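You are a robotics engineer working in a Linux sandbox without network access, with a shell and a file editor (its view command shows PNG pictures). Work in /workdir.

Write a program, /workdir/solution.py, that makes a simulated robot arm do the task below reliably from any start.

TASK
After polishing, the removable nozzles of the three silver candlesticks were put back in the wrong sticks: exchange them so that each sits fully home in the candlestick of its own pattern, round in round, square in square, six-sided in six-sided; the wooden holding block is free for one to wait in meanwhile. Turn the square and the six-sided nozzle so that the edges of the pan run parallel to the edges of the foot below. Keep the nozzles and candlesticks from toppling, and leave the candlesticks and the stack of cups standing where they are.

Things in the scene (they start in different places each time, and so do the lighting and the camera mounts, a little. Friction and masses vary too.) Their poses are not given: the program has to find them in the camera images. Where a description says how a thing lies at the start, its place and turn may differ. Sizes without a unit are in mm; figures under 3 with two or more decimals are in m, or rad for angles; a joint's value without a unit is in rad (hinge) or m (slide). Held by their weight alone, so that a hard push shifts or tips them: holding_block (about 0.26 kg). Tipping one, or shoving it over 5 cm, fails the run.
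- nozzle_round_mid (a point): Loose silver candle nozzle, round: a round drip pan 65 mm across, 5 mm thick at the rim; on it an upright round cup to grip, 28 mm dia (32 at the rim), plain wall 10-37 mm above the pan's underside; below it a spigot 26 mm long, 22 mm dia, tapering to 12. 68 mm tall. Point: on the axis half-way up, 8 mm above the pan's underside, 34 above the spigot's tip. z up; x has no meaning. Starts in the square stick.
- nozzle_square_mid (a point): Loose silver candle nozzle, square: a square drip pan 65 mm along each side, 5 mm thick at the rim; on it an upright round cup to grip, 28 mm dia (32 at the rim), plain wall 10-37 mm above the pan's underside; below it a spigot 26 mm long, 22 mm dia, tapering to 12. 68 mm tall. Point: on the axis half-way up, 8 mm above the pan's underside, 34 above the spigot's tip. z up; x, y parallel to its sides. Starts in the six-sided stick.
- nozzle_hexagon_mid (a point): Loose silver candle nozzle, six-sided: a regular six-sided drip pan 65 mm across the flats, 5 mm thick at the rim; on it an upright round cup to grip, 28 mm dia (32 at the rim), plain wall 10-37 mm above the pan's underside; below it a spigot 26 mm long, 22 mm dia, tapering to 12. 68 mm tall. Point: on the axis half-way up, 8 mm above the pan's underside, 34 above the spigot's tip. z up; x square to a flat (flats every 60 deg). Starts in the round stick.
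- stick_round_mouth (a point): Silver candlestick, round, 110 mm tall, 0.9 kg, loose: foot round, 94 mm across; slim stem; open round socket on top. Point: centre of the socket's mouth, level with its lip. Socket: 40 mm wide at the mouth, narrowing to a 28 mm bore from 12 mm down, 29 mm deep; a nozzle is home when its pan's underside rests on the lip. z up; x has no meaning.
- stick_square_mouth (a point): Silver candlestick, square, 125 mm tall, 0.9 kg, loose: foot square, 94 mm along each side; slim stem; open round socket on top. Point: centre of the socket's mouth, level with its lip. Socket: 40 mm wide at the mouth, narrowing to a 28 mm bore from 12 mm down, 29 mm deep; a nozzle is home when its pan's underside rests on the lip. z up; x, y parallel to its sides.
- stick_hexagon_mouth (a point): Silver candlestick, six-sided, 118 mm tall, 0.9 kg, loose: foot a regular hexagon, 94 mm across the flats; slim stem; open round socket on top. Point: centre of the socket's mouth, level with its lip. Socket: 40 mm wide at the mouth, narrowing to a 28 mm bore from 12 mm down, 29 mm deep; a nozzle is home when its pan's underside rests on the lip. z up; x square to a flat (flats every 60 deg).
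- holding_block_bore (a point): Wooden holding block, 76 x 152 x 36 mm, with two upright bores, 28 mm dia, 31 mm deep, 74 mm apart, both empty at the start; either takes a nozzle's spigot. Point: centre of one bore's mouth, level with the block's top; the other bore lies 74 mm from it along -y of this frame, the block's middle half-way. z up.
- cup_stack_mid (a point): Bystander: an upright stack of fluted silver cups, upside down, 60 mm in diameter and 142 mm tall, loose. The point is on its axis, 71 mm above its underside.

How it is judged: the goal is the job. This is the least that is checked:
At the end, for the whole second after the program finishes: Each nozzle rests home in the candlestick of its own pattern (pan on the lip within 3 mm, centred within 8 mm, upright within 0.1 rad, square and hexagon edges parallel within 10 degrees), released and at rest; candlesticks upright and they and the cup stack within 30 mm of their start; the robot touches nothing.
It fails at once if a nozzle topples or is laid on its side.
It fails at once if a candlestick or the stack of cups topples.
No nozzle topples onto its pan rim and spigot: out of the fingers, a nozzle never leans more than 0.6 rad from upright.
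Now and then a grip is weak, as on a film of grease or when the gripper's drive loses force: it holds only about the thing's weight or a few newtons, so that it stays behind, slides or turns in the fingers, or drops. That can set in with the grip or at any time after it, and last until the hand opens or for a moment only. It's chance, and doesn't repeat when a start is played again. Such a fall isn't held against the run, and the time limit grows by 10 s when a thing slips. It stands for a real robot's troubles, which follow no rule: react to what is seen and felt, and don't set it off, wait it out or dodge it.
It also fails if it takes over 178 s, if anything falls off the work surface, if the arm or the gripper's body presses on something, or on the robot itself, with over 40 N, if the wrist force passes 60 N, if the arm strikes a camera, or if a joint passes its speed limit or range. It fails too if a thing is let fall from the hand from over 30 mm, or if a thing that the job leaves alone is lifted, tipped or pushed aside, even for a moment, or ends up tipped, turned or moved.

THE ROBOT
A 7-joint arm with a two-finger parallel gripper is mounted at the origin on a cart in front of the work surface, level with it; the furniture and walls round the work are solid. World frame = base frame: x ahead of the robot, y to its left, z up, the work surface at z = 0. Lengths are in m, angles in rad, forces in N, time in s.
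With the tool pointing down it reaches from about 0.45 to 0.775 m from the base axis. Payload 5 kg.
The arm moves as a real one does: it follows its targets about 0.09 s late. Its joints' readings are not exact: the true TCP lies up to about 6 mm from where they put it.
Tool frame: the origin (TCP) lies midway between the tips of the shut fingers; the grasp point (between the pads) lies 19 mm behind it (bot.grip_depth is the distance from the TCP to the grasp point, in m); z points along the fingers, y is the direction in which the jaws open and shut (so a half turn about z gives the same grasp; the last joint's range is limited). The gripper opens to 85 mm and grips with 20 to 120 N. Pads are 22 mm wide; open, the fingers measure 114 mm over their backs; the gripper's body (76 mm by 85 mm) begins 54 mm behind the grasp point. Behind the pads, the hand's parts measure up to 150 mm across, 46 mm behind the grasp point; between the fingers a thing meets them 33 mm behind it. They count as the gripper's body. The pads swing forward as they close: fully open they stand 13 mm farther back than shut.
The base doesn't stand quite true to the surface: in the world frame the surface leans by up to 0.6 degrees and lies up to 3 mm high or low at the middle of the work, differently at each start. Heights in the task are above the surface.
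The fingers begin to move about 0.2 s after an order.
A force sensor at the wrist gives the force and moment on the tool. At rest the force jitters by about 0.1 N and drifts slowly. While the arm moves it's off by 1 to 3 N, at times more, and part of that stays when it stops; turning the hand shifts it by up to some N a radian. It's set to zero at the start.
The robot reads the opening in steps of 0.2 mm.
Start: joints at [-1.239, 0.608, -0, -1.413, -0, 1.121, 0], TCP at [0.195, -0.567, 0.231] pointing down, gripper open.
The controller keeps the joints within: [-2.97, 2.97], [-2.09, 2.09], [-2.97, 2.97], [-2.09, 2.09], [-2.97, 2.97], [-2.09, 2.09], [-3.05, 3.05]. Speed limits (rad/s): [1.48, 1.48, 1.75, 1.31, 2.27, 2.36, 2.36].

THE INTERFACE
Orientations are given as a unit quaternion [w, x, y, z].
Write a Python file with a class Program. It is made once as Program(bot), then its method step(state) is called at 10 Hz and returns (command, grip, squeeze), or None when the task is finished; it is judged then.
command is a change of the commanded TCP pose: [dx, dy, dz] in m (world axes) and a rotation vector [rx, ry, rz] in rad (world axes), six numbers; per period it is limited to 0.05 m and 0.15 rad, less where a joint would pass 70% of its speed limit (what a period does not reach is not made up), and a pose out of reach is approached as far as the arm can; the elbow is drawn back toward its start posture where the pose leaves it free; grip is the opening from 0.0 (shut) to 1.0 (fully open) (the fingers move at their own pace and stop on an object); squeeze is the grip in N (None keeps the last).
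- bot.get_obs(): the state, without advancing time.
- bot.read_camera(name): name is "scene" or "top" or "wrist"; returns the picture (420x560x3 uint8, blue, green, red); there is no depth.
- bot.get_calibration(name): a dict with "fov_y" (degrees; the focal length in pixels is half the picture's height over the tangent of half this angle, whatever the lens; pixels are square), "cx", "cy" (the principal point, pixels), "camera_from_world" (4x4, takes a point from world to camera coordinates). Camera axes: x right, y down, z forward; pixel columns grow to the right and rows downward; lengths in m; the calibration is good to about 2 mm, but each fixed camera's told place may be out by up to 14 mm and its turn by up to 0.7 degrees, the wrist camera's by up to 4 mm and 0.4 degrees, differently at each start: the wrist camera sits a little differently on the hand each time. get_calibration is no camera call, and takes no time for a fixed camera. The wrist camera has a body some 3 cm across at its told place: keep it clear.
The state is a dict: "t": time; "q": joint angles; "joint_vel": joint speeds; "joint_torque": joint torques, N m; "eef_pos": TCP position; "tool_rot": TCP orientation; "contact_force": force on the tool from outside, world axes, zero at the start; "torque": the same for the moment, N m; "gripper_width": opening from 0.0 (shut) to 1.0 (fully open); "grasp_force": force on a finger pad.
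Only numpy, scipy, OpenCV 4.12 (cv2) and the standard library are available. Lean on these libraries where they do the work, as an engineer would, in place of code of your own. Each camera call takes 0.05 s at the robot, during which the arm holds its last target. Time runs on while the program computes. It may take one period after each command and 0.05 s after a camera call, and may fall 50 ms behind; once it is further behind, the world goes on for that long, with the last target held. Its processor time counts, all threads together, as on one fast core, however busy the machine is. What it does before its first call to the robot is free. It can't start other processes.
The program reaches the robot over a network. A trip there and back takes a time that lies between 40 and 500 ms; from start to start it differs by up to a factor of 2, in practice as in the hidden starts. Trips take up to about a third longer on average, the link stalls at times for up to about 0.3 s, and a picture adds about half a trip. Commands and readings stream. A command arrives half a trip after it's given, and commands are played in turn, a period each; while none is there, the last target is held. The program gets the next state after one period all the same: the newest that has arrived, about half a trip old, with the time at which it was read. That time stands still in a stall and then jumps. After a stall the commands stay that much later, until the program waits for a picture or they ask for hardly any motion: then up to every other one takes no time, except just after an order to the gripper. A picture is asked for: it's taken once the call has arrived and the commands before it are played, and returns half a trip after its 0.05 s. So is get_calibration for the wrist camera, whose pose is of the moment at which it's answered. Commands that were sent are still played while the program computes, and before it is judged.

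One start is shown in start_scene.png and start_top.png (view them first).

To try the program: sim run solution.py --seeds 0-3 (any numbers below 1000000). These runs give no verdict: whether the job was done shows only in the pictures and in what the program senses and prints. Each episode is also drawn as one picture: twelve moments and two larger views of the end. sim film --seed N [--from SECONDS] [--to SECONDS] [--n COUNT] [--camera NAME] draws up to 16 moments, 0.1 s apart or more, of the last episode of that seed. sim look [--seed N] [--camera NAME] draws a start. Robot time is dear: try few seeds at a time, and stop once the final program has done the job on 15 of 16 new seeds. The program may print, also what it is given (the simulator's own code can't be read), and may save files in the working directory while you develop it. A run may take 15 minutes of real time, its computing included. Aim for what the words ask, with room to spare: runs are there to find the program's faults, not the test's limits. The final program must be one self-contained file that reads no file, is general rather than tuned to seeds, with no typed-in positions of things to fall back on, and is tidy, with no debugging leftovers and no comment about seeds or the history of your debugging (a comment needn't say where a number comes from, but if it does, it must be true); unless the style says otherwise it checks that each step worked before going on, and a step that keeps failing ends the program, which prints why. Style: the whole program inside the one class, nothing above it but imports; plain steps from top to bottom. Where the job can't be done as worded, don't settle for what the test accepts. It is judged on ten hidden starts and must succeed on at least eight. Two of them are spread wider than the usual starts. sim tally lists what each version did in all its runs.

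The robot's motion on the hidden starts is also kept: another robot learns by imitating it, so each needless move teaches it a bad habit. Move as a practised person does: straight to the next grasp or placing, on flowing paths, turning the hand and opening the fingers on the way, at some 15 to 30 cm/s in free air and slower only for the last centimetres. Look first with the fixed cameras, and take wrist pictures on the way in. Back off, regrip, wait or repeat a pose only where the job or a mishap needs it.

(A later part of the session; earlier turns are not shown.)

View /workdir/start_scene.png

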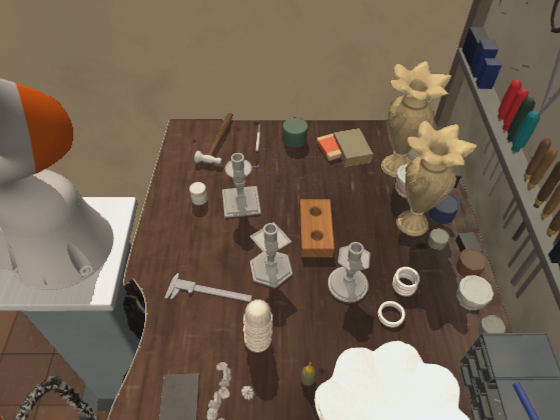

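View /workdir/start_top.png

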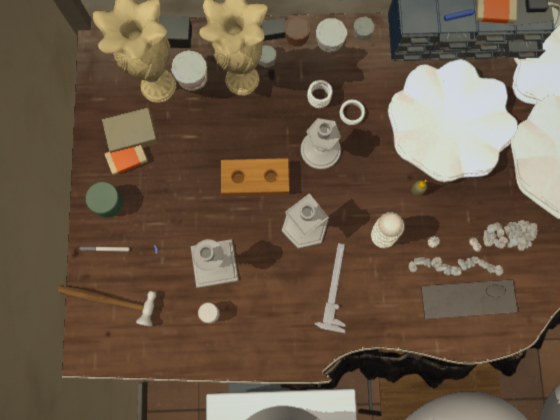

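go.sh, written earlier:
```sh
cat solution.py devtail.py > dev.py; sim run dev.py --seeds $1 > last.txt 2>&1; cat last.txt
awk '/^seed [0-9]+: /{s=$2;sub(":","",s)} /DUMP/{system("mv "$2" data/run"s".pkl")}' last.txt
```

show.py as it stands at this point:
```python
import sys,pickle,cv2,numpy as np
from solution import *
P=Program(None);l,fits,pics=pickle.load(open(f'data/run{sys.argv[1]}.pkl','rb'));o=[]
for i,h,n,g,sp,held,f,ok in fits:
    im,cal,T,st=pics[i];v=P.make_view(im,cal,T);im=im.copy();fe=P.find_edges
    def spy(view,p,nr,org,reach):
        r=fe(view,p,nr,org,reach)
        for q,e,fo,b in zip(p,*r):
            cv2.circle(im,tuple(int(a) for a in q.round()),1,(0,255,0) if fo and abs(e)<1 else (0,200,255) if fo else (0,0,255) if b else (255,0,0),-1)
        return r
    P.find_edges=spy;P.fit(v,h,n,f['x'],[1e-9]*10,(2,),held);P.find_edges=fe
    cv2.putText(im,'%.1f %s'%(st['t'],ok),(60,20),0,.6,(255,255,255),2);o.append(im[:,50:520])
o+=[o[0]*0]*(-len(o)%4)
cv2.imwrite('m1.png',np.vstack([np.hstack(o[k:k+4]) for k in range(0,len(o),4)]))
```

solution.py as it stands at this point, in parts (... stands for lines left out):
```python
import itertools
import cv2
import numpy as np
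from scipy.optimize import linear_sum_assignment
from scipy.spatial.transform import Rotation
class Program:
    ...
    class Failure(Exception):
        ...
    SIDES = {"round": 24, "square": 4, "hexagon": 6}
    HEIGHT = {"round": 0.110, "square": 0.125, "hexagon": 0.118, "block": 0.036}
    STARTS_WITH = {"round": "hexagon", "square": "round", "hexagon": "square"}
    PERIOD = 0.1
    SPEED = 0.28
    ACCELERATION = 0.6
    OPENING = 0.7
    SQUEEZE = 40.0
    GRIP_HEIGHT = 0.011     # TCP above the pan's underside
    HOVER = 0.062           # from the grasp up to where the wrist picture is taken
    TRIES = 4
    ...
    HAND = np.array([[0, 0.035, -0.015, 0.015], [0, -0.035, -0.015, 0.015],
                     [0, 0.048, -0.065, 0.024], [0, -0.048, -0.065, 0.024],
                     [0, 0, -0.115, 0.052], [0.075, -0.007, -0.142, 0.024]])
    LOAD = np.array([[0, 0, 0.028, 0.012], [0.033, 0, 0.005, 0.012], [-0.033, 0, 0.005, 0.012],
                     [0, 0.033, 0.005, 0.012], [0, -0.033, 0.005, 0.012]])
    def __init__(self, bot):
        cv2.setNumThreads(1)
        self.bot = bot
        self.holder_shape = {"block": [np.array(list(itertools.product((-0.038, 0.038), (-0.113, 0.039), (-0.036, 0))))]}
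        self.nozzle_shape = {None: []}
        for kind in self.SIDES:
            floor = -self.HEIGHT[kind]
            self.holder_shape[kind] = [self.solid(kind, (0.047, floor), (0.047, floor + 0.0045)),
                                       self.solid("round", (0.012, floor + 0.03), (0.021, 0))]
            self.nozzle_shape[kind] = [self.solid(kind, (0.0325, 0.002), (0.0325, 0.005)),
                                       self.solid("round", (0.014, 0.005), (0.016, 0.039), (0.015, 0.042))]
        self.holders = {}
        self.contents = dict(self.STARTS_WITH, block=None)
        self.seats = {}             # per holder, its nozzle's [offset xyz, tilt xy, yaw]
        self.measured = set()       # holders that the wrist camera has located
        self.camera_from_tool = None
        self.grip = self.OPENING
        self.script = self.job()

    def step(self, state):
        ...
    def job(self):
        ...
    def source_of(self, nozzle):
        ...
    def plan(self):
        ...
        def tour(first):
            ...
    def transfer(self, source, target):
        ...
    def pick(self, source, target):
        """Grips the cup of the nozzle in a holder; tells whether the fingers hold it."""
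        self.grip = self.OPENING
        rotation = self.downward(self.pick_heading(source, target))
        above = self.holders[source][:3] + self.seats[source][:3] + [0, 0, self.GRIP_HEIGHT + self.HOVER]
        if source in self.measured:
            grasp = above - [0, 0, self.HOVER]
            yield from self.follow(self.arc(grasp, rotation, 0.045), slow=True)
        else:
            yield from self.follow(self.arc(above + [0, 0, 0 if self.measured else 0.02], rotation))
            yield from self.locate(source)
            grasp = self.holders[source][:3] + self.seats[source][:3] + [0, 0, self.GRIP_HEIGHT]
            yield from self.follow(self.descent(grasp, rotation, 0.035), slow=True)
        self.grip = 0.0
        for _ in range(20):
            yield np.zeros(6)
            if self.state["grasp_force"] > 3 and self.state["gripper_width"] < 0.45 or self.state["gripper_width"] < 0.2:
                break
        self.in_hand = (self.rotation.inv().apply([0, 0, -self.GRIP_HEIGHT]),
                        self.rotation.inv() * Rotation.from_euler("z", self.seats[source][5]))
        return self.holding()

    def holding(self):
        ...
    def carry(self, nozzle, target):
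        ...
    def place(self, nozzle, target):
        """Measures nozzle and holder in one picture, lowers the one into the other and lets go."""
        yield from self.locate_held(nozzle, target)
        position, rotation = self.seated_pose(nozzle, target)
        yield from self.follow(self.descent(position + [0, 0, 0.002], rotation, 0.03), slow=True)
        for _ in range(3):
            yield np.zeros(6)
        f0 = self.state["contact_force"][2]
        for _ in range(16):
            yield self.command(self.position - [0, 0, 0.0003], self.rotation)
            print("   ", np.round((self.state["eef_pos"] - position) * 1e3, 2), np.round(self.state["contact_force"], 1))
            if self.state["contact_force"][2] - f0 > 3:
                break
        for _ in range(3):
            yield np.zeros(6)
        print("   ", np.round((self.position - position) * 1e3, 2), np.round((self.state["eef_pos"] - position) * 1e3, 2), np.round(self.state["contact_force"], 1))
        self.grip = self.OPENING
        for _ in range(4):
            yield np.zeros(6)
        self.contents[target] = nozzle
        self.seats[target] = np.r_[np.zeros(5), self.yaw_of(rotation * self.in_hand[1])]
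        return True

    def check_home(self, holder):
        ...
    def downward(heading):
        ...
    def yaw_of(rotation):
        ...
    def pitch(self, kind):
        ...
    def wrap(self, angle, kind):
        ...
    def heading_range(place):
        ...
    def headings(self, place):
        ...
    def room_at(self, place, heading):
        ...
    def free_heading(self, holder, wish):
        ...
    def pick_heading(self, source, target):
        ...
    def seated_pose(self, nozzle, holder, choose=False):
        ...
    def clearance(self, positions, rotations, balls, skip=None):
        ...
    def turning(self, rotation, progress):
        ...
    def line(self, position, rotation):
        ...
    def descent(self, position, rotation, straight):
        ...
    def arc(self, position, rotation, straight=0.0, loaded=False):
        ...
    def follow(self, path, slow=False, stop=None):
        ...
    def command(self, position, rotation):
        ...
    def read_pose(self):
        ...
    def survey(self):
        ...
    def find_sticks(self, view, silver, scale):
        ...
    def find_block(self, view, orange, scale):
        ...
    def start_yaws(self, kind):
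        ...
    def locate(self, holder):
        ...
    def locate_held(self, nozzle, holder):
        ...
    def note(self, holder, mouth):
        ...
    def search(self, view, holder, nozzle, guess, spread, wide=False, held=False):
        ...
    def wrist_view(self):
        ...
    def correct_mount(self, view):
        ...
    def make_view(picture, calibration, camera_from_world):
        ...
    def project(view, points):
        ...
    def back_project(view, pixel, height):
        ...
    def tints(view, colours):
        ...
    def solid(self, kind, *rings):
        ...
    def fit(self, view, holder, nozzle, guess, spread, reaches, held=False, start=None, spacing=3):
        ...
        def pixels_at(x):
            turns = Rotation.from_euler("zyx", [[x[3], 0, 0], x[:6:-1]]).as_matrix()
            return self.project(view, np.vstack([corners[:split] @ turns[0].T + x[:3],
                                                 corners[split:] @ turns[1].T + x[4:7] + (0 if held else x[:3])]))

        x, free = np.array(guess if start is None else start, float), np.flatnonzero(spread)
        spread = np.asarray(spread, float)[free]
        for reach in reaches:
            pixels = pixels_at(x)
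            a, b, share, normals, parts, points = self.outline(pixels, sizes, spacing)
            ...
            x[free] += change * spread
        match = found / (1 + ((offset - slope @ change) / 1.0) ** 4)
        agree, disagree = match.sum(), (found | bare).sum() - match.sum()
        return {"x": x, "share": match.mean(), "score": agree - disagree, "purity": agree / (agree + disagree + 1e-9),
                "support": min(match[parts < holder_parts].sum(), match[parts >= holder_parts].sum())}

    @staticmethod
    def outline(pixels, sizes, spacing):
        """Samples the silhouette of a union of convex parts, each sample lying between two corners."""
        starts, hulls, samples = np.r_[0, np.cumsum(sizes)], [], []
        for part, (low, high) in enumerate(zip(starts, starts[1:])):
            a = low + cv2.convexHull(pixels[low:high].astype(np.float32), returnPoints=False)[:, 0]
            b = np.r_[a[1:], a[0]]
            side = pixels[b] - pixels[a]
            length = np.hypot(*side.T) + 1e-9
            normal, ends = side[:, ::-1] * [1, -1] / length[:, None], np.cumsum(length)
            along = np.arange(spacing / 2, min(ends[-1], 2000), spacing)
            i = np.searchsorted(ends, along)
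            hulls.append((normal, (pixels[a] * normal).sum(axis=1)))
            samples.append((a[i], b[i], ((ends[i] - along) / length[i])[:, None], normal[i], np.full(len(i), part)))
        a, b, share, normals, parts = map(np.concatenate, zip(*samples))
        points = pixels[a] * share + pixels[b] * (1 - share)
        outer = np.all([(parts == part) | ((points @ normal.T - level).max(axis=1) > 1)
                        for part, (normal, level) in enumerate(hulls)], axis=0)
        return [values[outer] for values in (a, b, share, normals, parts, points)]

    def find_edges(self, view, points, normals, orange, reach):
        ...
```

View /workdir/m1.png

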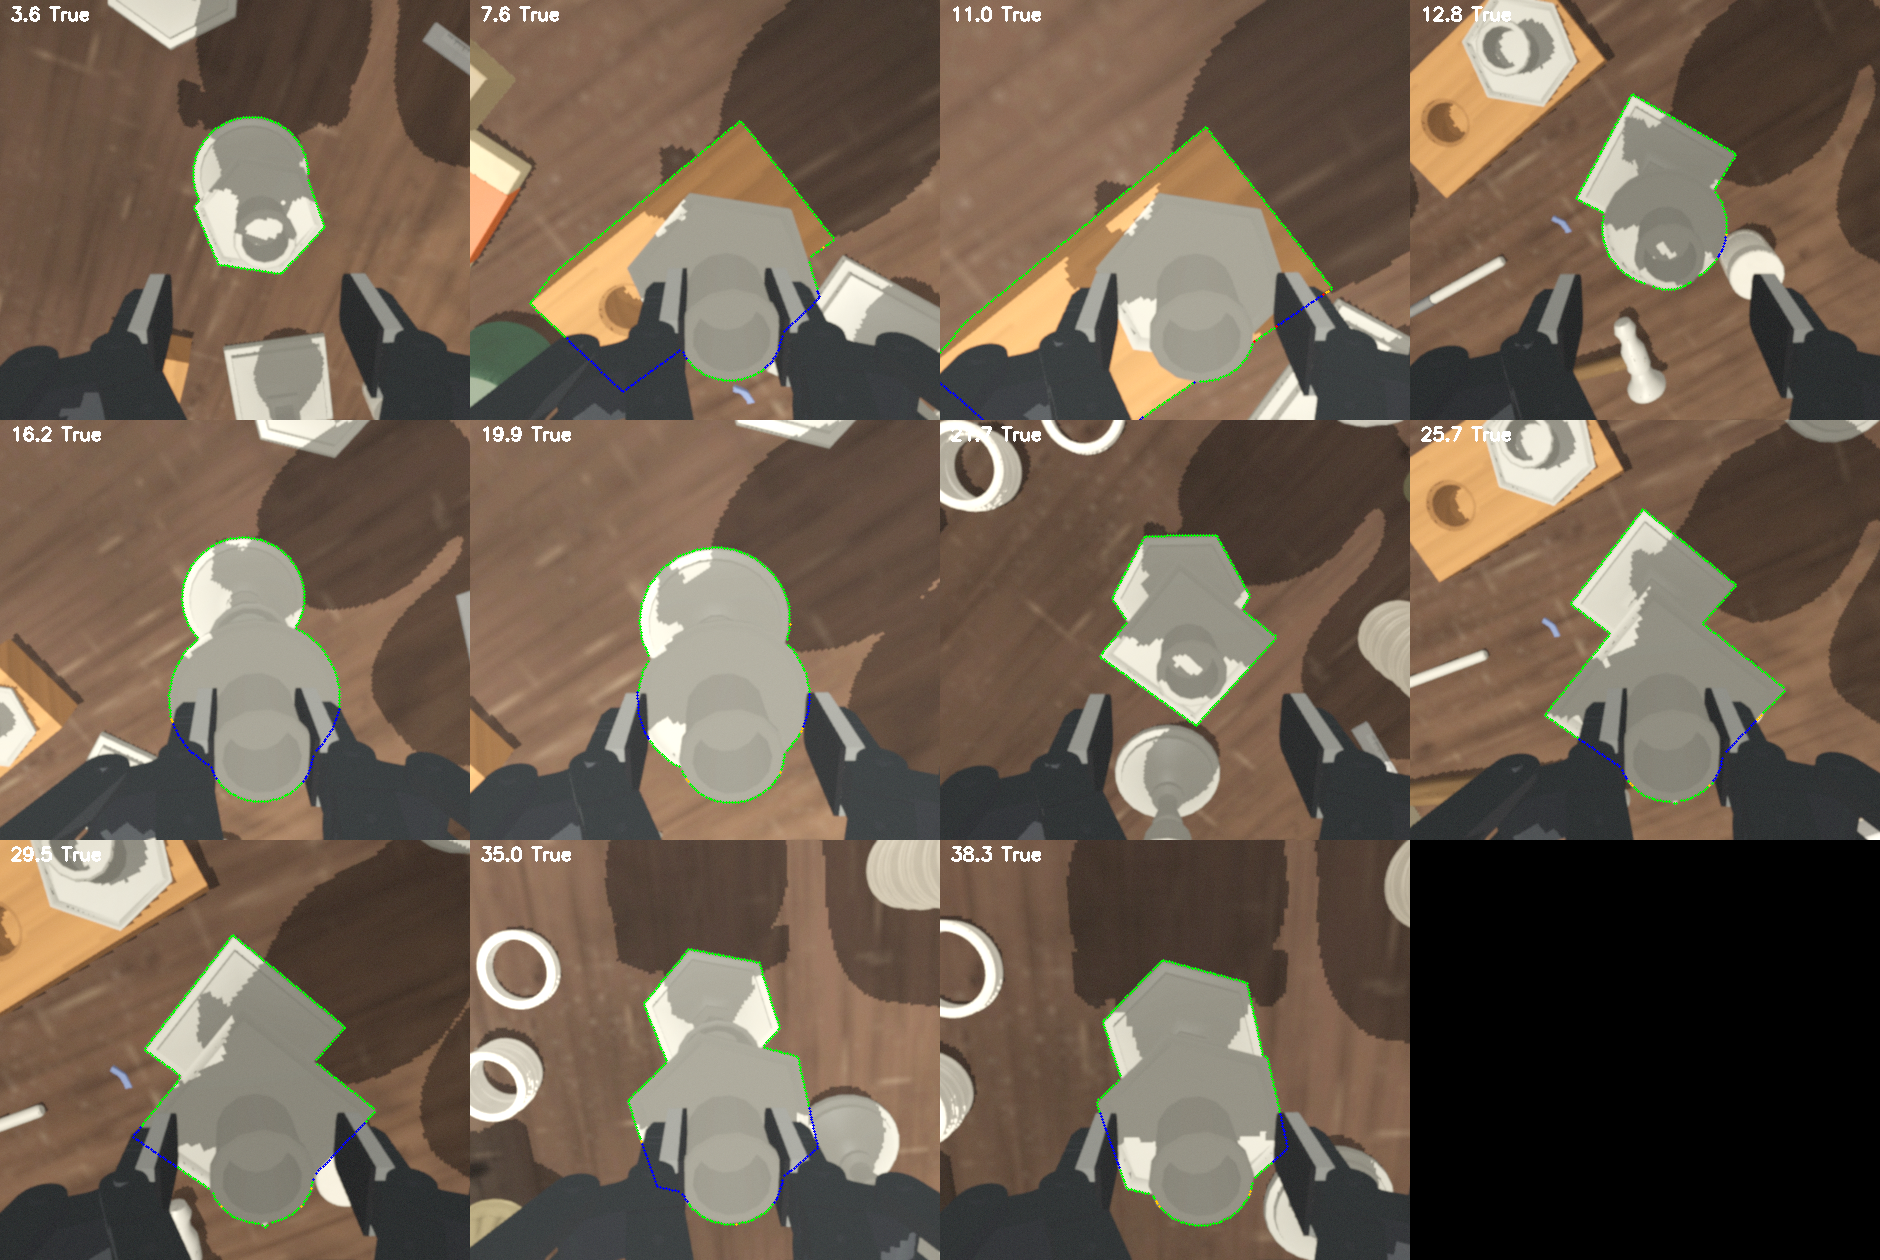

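```bash
cd /workdir; python3 - <<'E'
s=open('solution.py').read()
a=s.index("        yield from self.follow(self.descent(position + [0, 0, 0.002]");b=s.index("        self.grip = self.OPENING\n        for _ in range(4):")
s=s[:a]+"        yield from self.follow(self.descent(position + [0, 0, 0.0004], rotation, 0.03), slow=True)\n"+s[b:]
s=s.replace("self.outline(pixels, sizes, spacing)",'self.outline(pixels, sizes, spacing, holder == "block")')
s=s.replace("def outline(pixels, sizes, spacing):","def outline(pixels, sizes, spacing, on_block):")
s=s.replace("for part, (normal, level) in enumerate(hulls)], axis=0)","| (on_block and part == 0)\n                        for part, (normal, level) in enumerate(hulls)], axis=0)").replace("> 1)\n                        | (on_b","> 1) | (on_b")
open('solution.py','w').write(s)
E
cat > lg.py <<'E'
import sys,pickle,numpy as np
np.set_printoptions(precision=1,suppress=True,linewidth=200)
l,fits,pics=pickle.load(open(f'data/run{sys.argv[1]}.pkl','rb'))
for st,p,g in l:
    if float(sys.argv[2])<st['t']<float(sys.argv[3]): print('%.2f'%st['t'],st['eef_pos']*1e3,p*1e3,g,'w %.1f gf %.1f'%(st['gripper_width']*85,st['grasp_force']),st['contact_force'])
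E
python3 lg.py 0 3 8; bash go.sh 1-6
```

```text
3.10 [541.7 -29.7 218.4] [561.3   1.  211. ] 0.7 w 59.6 gf 0.0 [1.1 1.6 0.3]
3.20 [551.3 -14.6 216.3] [561.3   1.  211. ] 0.7 w 59.6 gf 0.0 [ 0.2  0.4 -0.1]
3.30 [557.6  -4.7 214.1] [561.2   1.  208.1] 0.7 w 59.6 gf 0.0 [ 0.5  0.7 -0.6]
3.88 [561.3   1.  211. ] [560.3   0.9 199.5] 0.7 w 59.6 gf 0.0 [-0.5  0.2 -0.1]
3.98 [561.3   1.  211. ] [557.4   0.5 185.2] 0.7 w 59.6 gf 0.0 [-0.5  0.2  0.2]
4.08 [561.3   1.  209.5] [554.5   0.1 168.4] 0.7 w 59.6 gf 0.0 [-0.2 -0.   0.6]
4.18 [560.8   1.  203.7] [554.2   0.1 155.3] 0.7 w 59.6 gf 0.0 [ 0.1 -0.5  0.7]
4.28 [559.    0.7 192.4] [554.2   0.1 145.6] 0.7 w 59.6 gf 0.0 [-0.   0.1  0.4]
4.38 [556.2   0.3 177. ] [554.2   0.1 138.4] 0.7 w 59.6 gf 0.0 [-1.3  0.5 -0.4]
4.48 [554.5   0.1 162.2] [554.2   0.1 133. ] 0.7 w 59.6 gf 0.0 [-0.5  0.6 -0.8]
4.58 [554.2   0.  150.8] [554.2   0.1 129.1] 0.7 w 59.6 gf 0.0 [ 0.2  0.  -0.6]
4.68 [554.2   0.  142.2] [554.2   0.1 127.3] 0.7 w 59.6 gf 0.0 [-0.5 -0.7  0.1]
4.78 [554.2   0.  135.9] [554.2   0.1 127.3] 0.0 w 59.6 gf 0.0 [-0.4 -0.2 -0.6]
4.88 [554.2   0.  131.2] [554.2   0.1 127.3] 0.0 w 59.6 gf 0.0 [-0.  -0.  -0.2]
4.98 [554.2   0.  128.3] [554.2   0.1 127.3] 0.0 w 59.6 gf 0.0 [ 0.1  0.1 -0.5]
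5.08 [554.2   0.  127.4] [554.2   0.1 127.3] 0.0 w 59.6 gf 0.0 [-0.1  0.  -0.1]
5.18 [554.2   0.  127.3] [554.2   0.1 127.3] 0.0 w 57.1 gf 0.0 [-0.   0.2 -0.3]
5.28 [554.2   0.  127.3] [554.2   0.1 127.3] 0.0 w 42.6 gf 0.0 [-0.1  0.  -0.2]
5.38 [554.2   0.  127.4] [554.2   0.1 130.3] 0.0 w 28.4 gf 39.4 [-0.6  0.6  9.2]
5.48 [554.3   0.  127.5] [554.2   0.1 138.8] 0.0 w 27.7 gf 38.9 [-0.9  0.3  5.5]
5.58 [554.3   0.1 127.5] [554.2   0.1 153.2] 0.0 w 27.7 gf 38.9 [-0.8  0.2  5. ]
5.68 [554.1   0.  128.9] [554.3   0.8 167.8] 0.0 w 27.7 gf 39.4 [ 0.3 -0.  -1.4]
5.78 [554.1   0.  134.6] [555.8   8.9 177.4] 0.0 w 27.7 gf 39.4 [ 0.2 -0.5 -1.8]
5.88 [554.1   0.  145.9] [558.6  24.6 182.6] 0.0 w 27.7 gf 39.4 [-0.  -0.7 -0.8]
5.98 [554.3   0.4 160.2] [562.2  44.1 184.1] 0.0 w 27.7 gf 39.4 [-0.2  0.1 -0.2]
6.08 [555.2   4.8 172.2] [566.   65.1 183. ] 0.0 w 27.7 gf 39.4 [-0.6 -0.4 -0.8]
6.18 [557.4  16.6 179.7] [569.6  85.5 180.2] 0.0 w 27.7 gf 39.4 [-0.7 -1.1  0.2]
6.28 [560.6  34.  183.1] [573.3 105.6 176.2] 0.0 w 27.7 gf 39.4 [-1.6 -0.6 -0.4]
6.38 [564.2  54.2 183.4] [576.9 125.5 171.1] 0.0 w 27.7 gf 39.4 [-0.6 -0.5 -0.6]
6.48 [567.9  74.8 181.6] [580.5 145.4 164.7] 0.0 w 27.7 gf 39.4 [-1.2 -0.4 -0.8]
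6.58 [571.5  95.1 178.2] [584.1 165.5 156.8] 0.0 w 27.7 gf 39.4 [-1.1 -0.5 -0.9]
6.68 [575.2 115.1 173.7] [587.6 184.6 147.1] 0.0 w 27.7 gf 39.4 [ 1.  -0.3 -0.3]
6.78 [578.8 135.  168. ] [590.3 199.7 136.6] 0.0 w 27.7 gf 39.4 [-1.1 -0.6 -0.9]
6.88 [582.4 155.  160.9] [592.  209.1 126.1] 0.0 w 27.7 gf 39.4 [ 0.2 -0.1  0.6]
6.98 [586.  174.6 152.1] [592.6 212.2 118.2] 0.0 w 27.7 gf 39.4 [-0.3  0.4 -0.4]
7.08 [589.  191.7 142.1] [592.6 212.5 115.3] 0.0 w 27.7 gf 39.4 [-0.   0.8 -0.7]
7.18 [591.1 204.  131.5] [592.6 212.5 115.3] 0.0 w 27.7 gf 39.4 [-0.6  1.5 -0.8]
7.28 [592.1 210.4 122.4] [592.4 212.4 112.6] 0.0 w 27.7 gf 39.4 [-0.   0.7 -1.6]
7.70 [592.6 212.5 115.3] [590.5 211.2 105.4] 0.0 w 27.7 gf 39.4 [-0.4 -0.1 -1. ]
7.80 [592.6 212.5 115.3] [586.4 208.7  94. ] 0.0 w 27.7 gf 39.4 [-0.2  0.3 -0.9]
7.90 [592.5 212.4 113.9] [585.5 208.2  82.9] 0.0 w 27.7 gf 39.4 [-0.4  0.5 -0.3]
seed 1: ran (34.61 s, 0.13 s of it while the program computed)
  peaks (forces smoothed over 0.04 s; joint_speed as a share of its limit): {'wrist_N': 6.72, 'joint_speed': 0.56}
  printed:
    {'square': [555.0, 56.0, 126.0, 26.0], 'round': [475.0, 196.0, 109.0, 0.0], 'hexagon': [445.0, -25.0, 123.0, 27.0], 'block': [649.0, -200.0, 26.0, 168.0]} 98
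    mount [ 0.6 -2.2 -1.8]
      4.0 square  round   seat n2  20ms pur 0.99 sup  56 h  -71 d [  9.7 -19.   -0.1  -0.4   0.9   0.3   0.    0.    0.   14.9] seat [0.9 0.3 0.  0.  0. ] turn 0.0
      8.3 block   round   held n1  12ms pur 0.94 sup 112 h  -71 d [-2.3  0.   0.5  0.1 -0.3  0.1  0.2  0.4  0.5 -1.2] 
     10.0 block   round   seat n1  14ms pur 0.93 sup 130 h  -71 d [ 0.3  0.   0.4 -0.  -0.4  0.1 -0.6  0.1  0.5  1. ] seat [-0.4  0.1 -0.6  0.1  0.5] turn 0.0
     12.3 hexagon square  seat n1   7ms pur 0.99 sup  80 h  -71 d [-1.1  1.   1.2 -0.2  0.9 -0.6  0.   0.   0.   1.1] seat [ 0.9 -0.6  0.   0.   0. ] turn 0.0
     15.8 square  square  held n1   8ms pur 0.97 sup  98 h  -90 d [ 0.3  0.6 -0.1 -0.1 -0.3 -0.3 -0.6  0.2 -0.1  0.3] 
     17.5 square  square  seat n1  12ms pur 0.98 sup  86 h  -91 d [ 0.  -0.1  0.1  0.   0.1  0.2  0.5  0.4 -0.2 -0.3] seat [ 0.1  0.2  0.5  0.4 -0.2] turn -0.3
     19.4 round   hexagon seat n1   7ms pur 0.99 sup  77 h  -91 d [-0.5  1.   1.4  0.1  0.7 -0.7  0.   0.   0.  -0. ] seat [ 0.7 -0.7  0.   0.   0. ] turn 0.0
     23.1 hexagon hexagon held n1   8ms pur 0.99 sup  66 h  -95 d [ 0.7 -0.2 -0.2  0.1 -0.3 -0.1 -0.4  0.2  0.3 -0.1] 
     24.8 hexagon hexagon seat n1   8ms pur 0.98 sup  90 h  -95 d [ 0.2  0.2 -0.2  0.1 -0.5 -0.1  0.4  0.3  0.4  0.4] seat [-0.5 -0.1  0.4  0.3  0.4] turn 0.3
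     30.6 round   round   held n1   8ms pur 0.94 sup  77 h  -95 d [ 0.3 -0.2 -0.2 -0.1 -0.2 -0.2  0.3  0.4  0.1 -3.2] 
     32.4 round   round   seat n1  12ms pur 0.95 sup  93 h  -95 d [ 0.   0.2 -0.2 -0.1 -0.2 -0.4  0.1 -0.   0.3 -2.1] seat [-0.2 -0.4  0.1 -0.   0.3] turn 0.0
    Done: each nozzle is home in its own candlestick.
    DUMP data/r1799224928580.pkl
seed 2: stopped at 15.62 s: the force at the wrist passed 60 N (15.62 s, 0.13 s of it while the program computed)
  peaks (forces smoothed over 0.04 s; joint_speed as a share of its limit): {'wrist_N': 60.33, 'joint_speed': 0.4}
  printed:
    {'square': [699.0, 30.0, 131.0, 5.0], 'hexagon': [567.0, -177.0, 126.0, -15.0], 'round': [511.0, -61.0, 115.0, 2.0], 'block': [477.0, 64.0, 34.0, 162.0]} 120
    mount [-1.   1.  -0.8]
      3.2 hexagon square  seat n2  20ms pur 0.99 sup  71 h  -71 d [-13.3  -3.9  -6.   -0.1   0.5  -1.    0.    0.    0.    1.3] seat [ 0.5 -1.   0.   0.   0. ] turn 0.0
      7.7 block   square  held n1  12ms pur 0.94 sup 153 h  -63 d [-1.9 -2.2 -0.4 -0.4 -0.7  0.7 -7.1  1.1  0.1 -0.3] 
      9.4 block   square  seat n1  15ms pur 0.93 sup 163 h  -63 d [ 0.3  0.3  0.4  0.   0.   0.  -0.7  0.8 -0.2 -0.2] seat [ 0.   0.  -0.7  0.8 -0.2] turn 0.0
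     11.2 round   hexagon seat n1   8ms pur 0.99 sup  69 h  -63 d [-0.2 -0.7  0.2  1.8  0.6 -1.   0.   0.   0.   1.9] seat [ 0.6 -1.   0.   0.   0. ] turn 0.0
     14.5 hexagon hexagon held n1  11ms pur 0.95 sup  85 h  -55 d [ 0.2 -0.5 -0.4  0.1 -0.6  0.8 -1.5  0.9  0.7 -0.1] 
seed 3: ran (7.44 s, 0.13 s of it while the program computed)
  peaks (forces smoothed over 0.04 s; joint_speed as a share of its limit): {'wrist_N': 4.75, 'joint_speed': 0.49}
  printed:
    {'hexagon': [690.0, -203.0, 121.0, 12.0], 'square': [641.0, 62.0, 127.0, 33.0], 'round': [504.0, 25.0, 111.0, 0.0], 'block': [477.0, 142.0, 31.0, -151.0]} 109
    mount [ 2.4  0.6 -2.6]
      3.4 hexagon square  seat n1   8ms pur 0.98 sup  74 h  -75 d [-2.  10.8  0.1 -0.1 -1.6 -0.7  0.   0.   0.   0.3] seat [-1.6 -0.7  0.   0.   0. ] turn 0.0
    Stopped: lost
    DUMP data/r1799224913593.pkl
seed 4: ran (31.97 s, 0.18 s of it while the program computed)
  peaks (forces smoothed over 0.04 s; joint_speed as a share of its limit): {'wrist_N': 8.9, 'joint_speed': 0.57}
  printed:
    {'square': [652.0, 77.0, 124.0, 39.0], 'hexagon': [574.0, -147.0, 120.0, 0.0], 'round': [590.0, 186.0, 111.0, -2.0], 'block': [419.0, -0.0, 32.0, 158.0]} 101
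    mount [2.6 0.6 2.2]
      3.2 hexagon square  seat n2  20ms pur 1.00 sup  69 h  -71 d [12.2 -4.6  4.6  0.3  0.7 -0.3  0.   0.   0.   0. ] seat [ 0.7 -0.3  0.   0.   0. ] turn 0.0
      7.1 block   square  held n4  64ms pur 0.88 sup 130 h  -71 d [-3.1 -0.2 -1.3  0.5 -0.5  0.4 -1.   0.2 -0.  -0.1] 
      8.8 block   square  seat n1  12ms pur 0.92 sup 156 h  -71 d [ 0.1 -0.2  0.3 -0.2 -0.1  0.4 -0.6 -0.   0.2 -0.1] seat [-0.1  0.4 -0.6 -0.   0.2] turn 0.0
     10.9 round   hexagon seat n1   7ms pur 0.99 sup  73 h  -71 d [-2.3  1.8 -0.5  1.4  0.8 -0.4  0.   0.   0.   1.4] seat [ 0.8 -0.4  0.   0.   0. ] turn 0.0
     14.8 hexagon hexagon held n1   8ms pur 0.98 sup  90 h  -79 d [ 0.1  0.  -0.2 -0.1 -0.1  0.2 -0.9  0.5  0.4 -0.1] 
     16.4 hexagon hexagon seat n1   8ms pur 0.98 sup  92 h  -79 d [ 0.   0.  -0.4  0.1 -0.1 -0.1  0.   0.1  0.3 -0.1] seat [-0.1 -0.1  0.   0.1  0.3] turn -0.2
     18.4 square  round   seat n1   8ms pur 0.99 sup  52 h  -79 d [-1.3  1.7 -1.   0.4  0.7 -0.2  0.   0.   0.  -2.1] seat [ 0.7 -0.2  0.   0.   0. ] turn 0.0
     21.5 round   round   held n1   8ms pur 0.98 sup  65 h  -79 d [-0.1 -0.  -0.2 -0.  -0.1 -0.1 -0.1  0.1  0.3  2.8] 
     23.1 round   round   seat n1   9ms pur 0.96 sup  92 h  -79 d [ 0.2 -0.  -0.3  0.  -0.3 -0.3 -0.1  0.1  0.3  0.2] seat [-0.3 -0.3 -0.1  0.1  0.3] turn 0.0
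     28.2 square  square  held n1   8ms pur 0.98 sup  90 h  -68 d [-0.1 -0.1 -0.1  0.3 -0.1 -0.4  0.6 -0.1 -0.2  0.2] 
     29.8 square  square  seat n1   8ms pur 1.00 sup  59 h  -68 d [ 0.1 -0.  -0.2 -0.1 -0.  -0.   0.6 -0.2 -0.7 -0.2] seat [-0.  -0.   0.6 -0.2 -0.7] turn -0.1
    Done: each nozzle is home in its own candlestick.
    DUMP data/r1799224929343.pkl
seed 5: ran (34.04 s, 0.08 s of it while the program computed)
  peaks (forces smoothed over 0.04 s; joint_speed as a share of its limit): {'wrist_N': 7.46, 'joint_speed': 0.57}
  printed:
    {'round': [694.0, -47.0, 108.0, 2.0], 'square': [557.0, -77.0, 121.0, -29.0], 'hexagon': [389.0, 189.0, 114.0, -18.0], 'block': [545.0, 59.0, 24.0, -160.0]} 86
    mount [4.6 1.4 0.6]
      3.6 square  round   seat n1   8ms pur 0.99 sup  69 h  -71 d [ 0.8  0.1  4.   0.2  0.1 -0.8  0.   0.   0.  -1.8] seat [ 0.1 -0.8  0.   0.   0. ] turn 0.0
      7.5 block   round   held n1  11ms pur 0.92 sup 114 h  -71 d [-3.9 -1.1  1.9  0.  -0.3  0.2 -0.5  0.6  0.5  1.6] 
      9.3 block   round   seat n1  12ms pur 0.93 sup 134 h  -71 d [ 0.2  0.1 -0.2 -0.1 -0.2 -0.1 -0.9  0.5  0.1 -0. ] seat [-0.2 -0.1 -0.9  0.5  0.1] turn 0.0
     11.3 hexagon square  seat n1   8ms pur 0.99 sup  77 h  -71 d [-2.8 -0.9  2.4 -0.1  0.3 -1.5  0.   0.   0.   0.8] seat [ 0.3 -1.5  0.   0.   0. ] turn 0.0
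     15.3 square  square  held n1   8ms pur 0.97 sup  88 h  -52 d [-0.  -0.  -0.1 -0.  -0.3  0.  -1.3  0.5  0.   0.2] 
     17.1 square  square  seat n1  11ms pur 0.97 sup 104 h  -52 d [ 0.1  0.3 -0.2 -0.   0.2  0.2  0.3  0.8 -0.  -0.3] seat [ 0.2  0.2  0.3  0.8 -0. ] turn -0.3
     19.0 round   hexagon seat n1   8ms pur 0.99 sup  75 h  -78 d [ 1.2  1.3  2.2 -0.6  0.2 -1.5  0.   0.   0.   1.3] seat [ 0.2 -1.5  0.   0.   0. ] turn 0.0
     23.4 hexagon hexagon held n1  10ms pur 0.95 sup  87 h  -73 d [-0.  -0.1 -0.2 -0.1 -0.2  0.2 -1.   0.7  0.3  0.1] 
     25.1 hexagon hexagon seat n1   8ms pur 0.97 sup  83 h  -73 d [ 0.5  0.2 -0.4  0.  -0.4 -0.2  0.1  0.6  0.  -0.1] seat [-0.4 -0.2  0.1  0.6  0. ] turn -0.1
     30.0 round   round   held n1  11ms pur 0.96 sup  84 h  -79 d [-0.1 -0.1 -0.2  0.2 -0.  -0.3  0.1  0.5  0.1  2.9] 
     31.8 round   round   seat n1   8ms pur 0.96 sup  90 h  -79 d [ 0.2  0.2 -0.4  0.1 -0.  -0.4  0.   0.5 -0.1 -0.5] seat [-0.  -0.4  0.   0.5 -0.1] turn 0.0
    Done: each nozzle is home in its own candlestick.
    DUMP data/r1799224959797.pkl
seed 6: ran (16.59 s, 0.13 s of it while the program computed)
  peaks (forces smoothed over 0.04 s; joint_speed as a share of its limit): {'wrist_N': 4.79, 'joint_speed': 0.44}
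  printed:
    {'round': [713.0, 20.0, 117.0, 1.0], 'hexagon': [634.0, -216.0, 124.0, 37.0], 'square': [567.0, 39.0, 135.0, 15.0], 'block': [579.0, 201.0, 39.0, -154.0]} 113
    mount [ 1.8  1.8 -4. ]
      3.5 hexagon square  seat n1   8ms pur 1.00 sup  79 h  -71 d [-2.8  3.9 -0.6 -0.3  0.8 -0.9  0.   0.   0.  -2.2] seat [ 0.8 -0.9  0.   0.   0. ] turn 0.0
      8.6 block   square  held n1  12ms pur 0.98 sup 147 h  -71 d [ 3.7 -2.2  0.8 -0.8 -0.2  0.1 -1.3  0.6  0.5  0.1] 
     10.4 block   square  seat n1  12ms pur 0.98 sup 147 h  -71 d [ 0.  -0.  -0.1  0.1 -0.1  0.1 -0.8  0.5  0.4 -0. ] seat [-0.1  0.1 -0.8  0.5  0.4] turn 0.0
     12.6 round   hexagon seat n1   8ms pur 0.99 sup  75 h  -90 d [ 3.2 -2.   0.7 -3.1  0.6 -1.1  0.   0.   0.  -1.3] seat [ 0.6 -1.1  0.   0.   0. ] turn 0.0
    Stopped: lost
    DUMP data/r1799224990283.pkl
seed 1 drawn, picture: /workdir/pics/film_11_1.png
seed 2 drawn, picture: /workdir/pics/film_11_2.png
seed 3 drawn, picture: /workdir/pics/film_11_3.png
seed 4 drawn, picture: /workdir/pics/film_11_4.png
seed 5 drawn, picture: /workdir/pics/film_11_5.png
seed 6 drawn, picture: /workdir/pics/film_11_6.png
6 run
```

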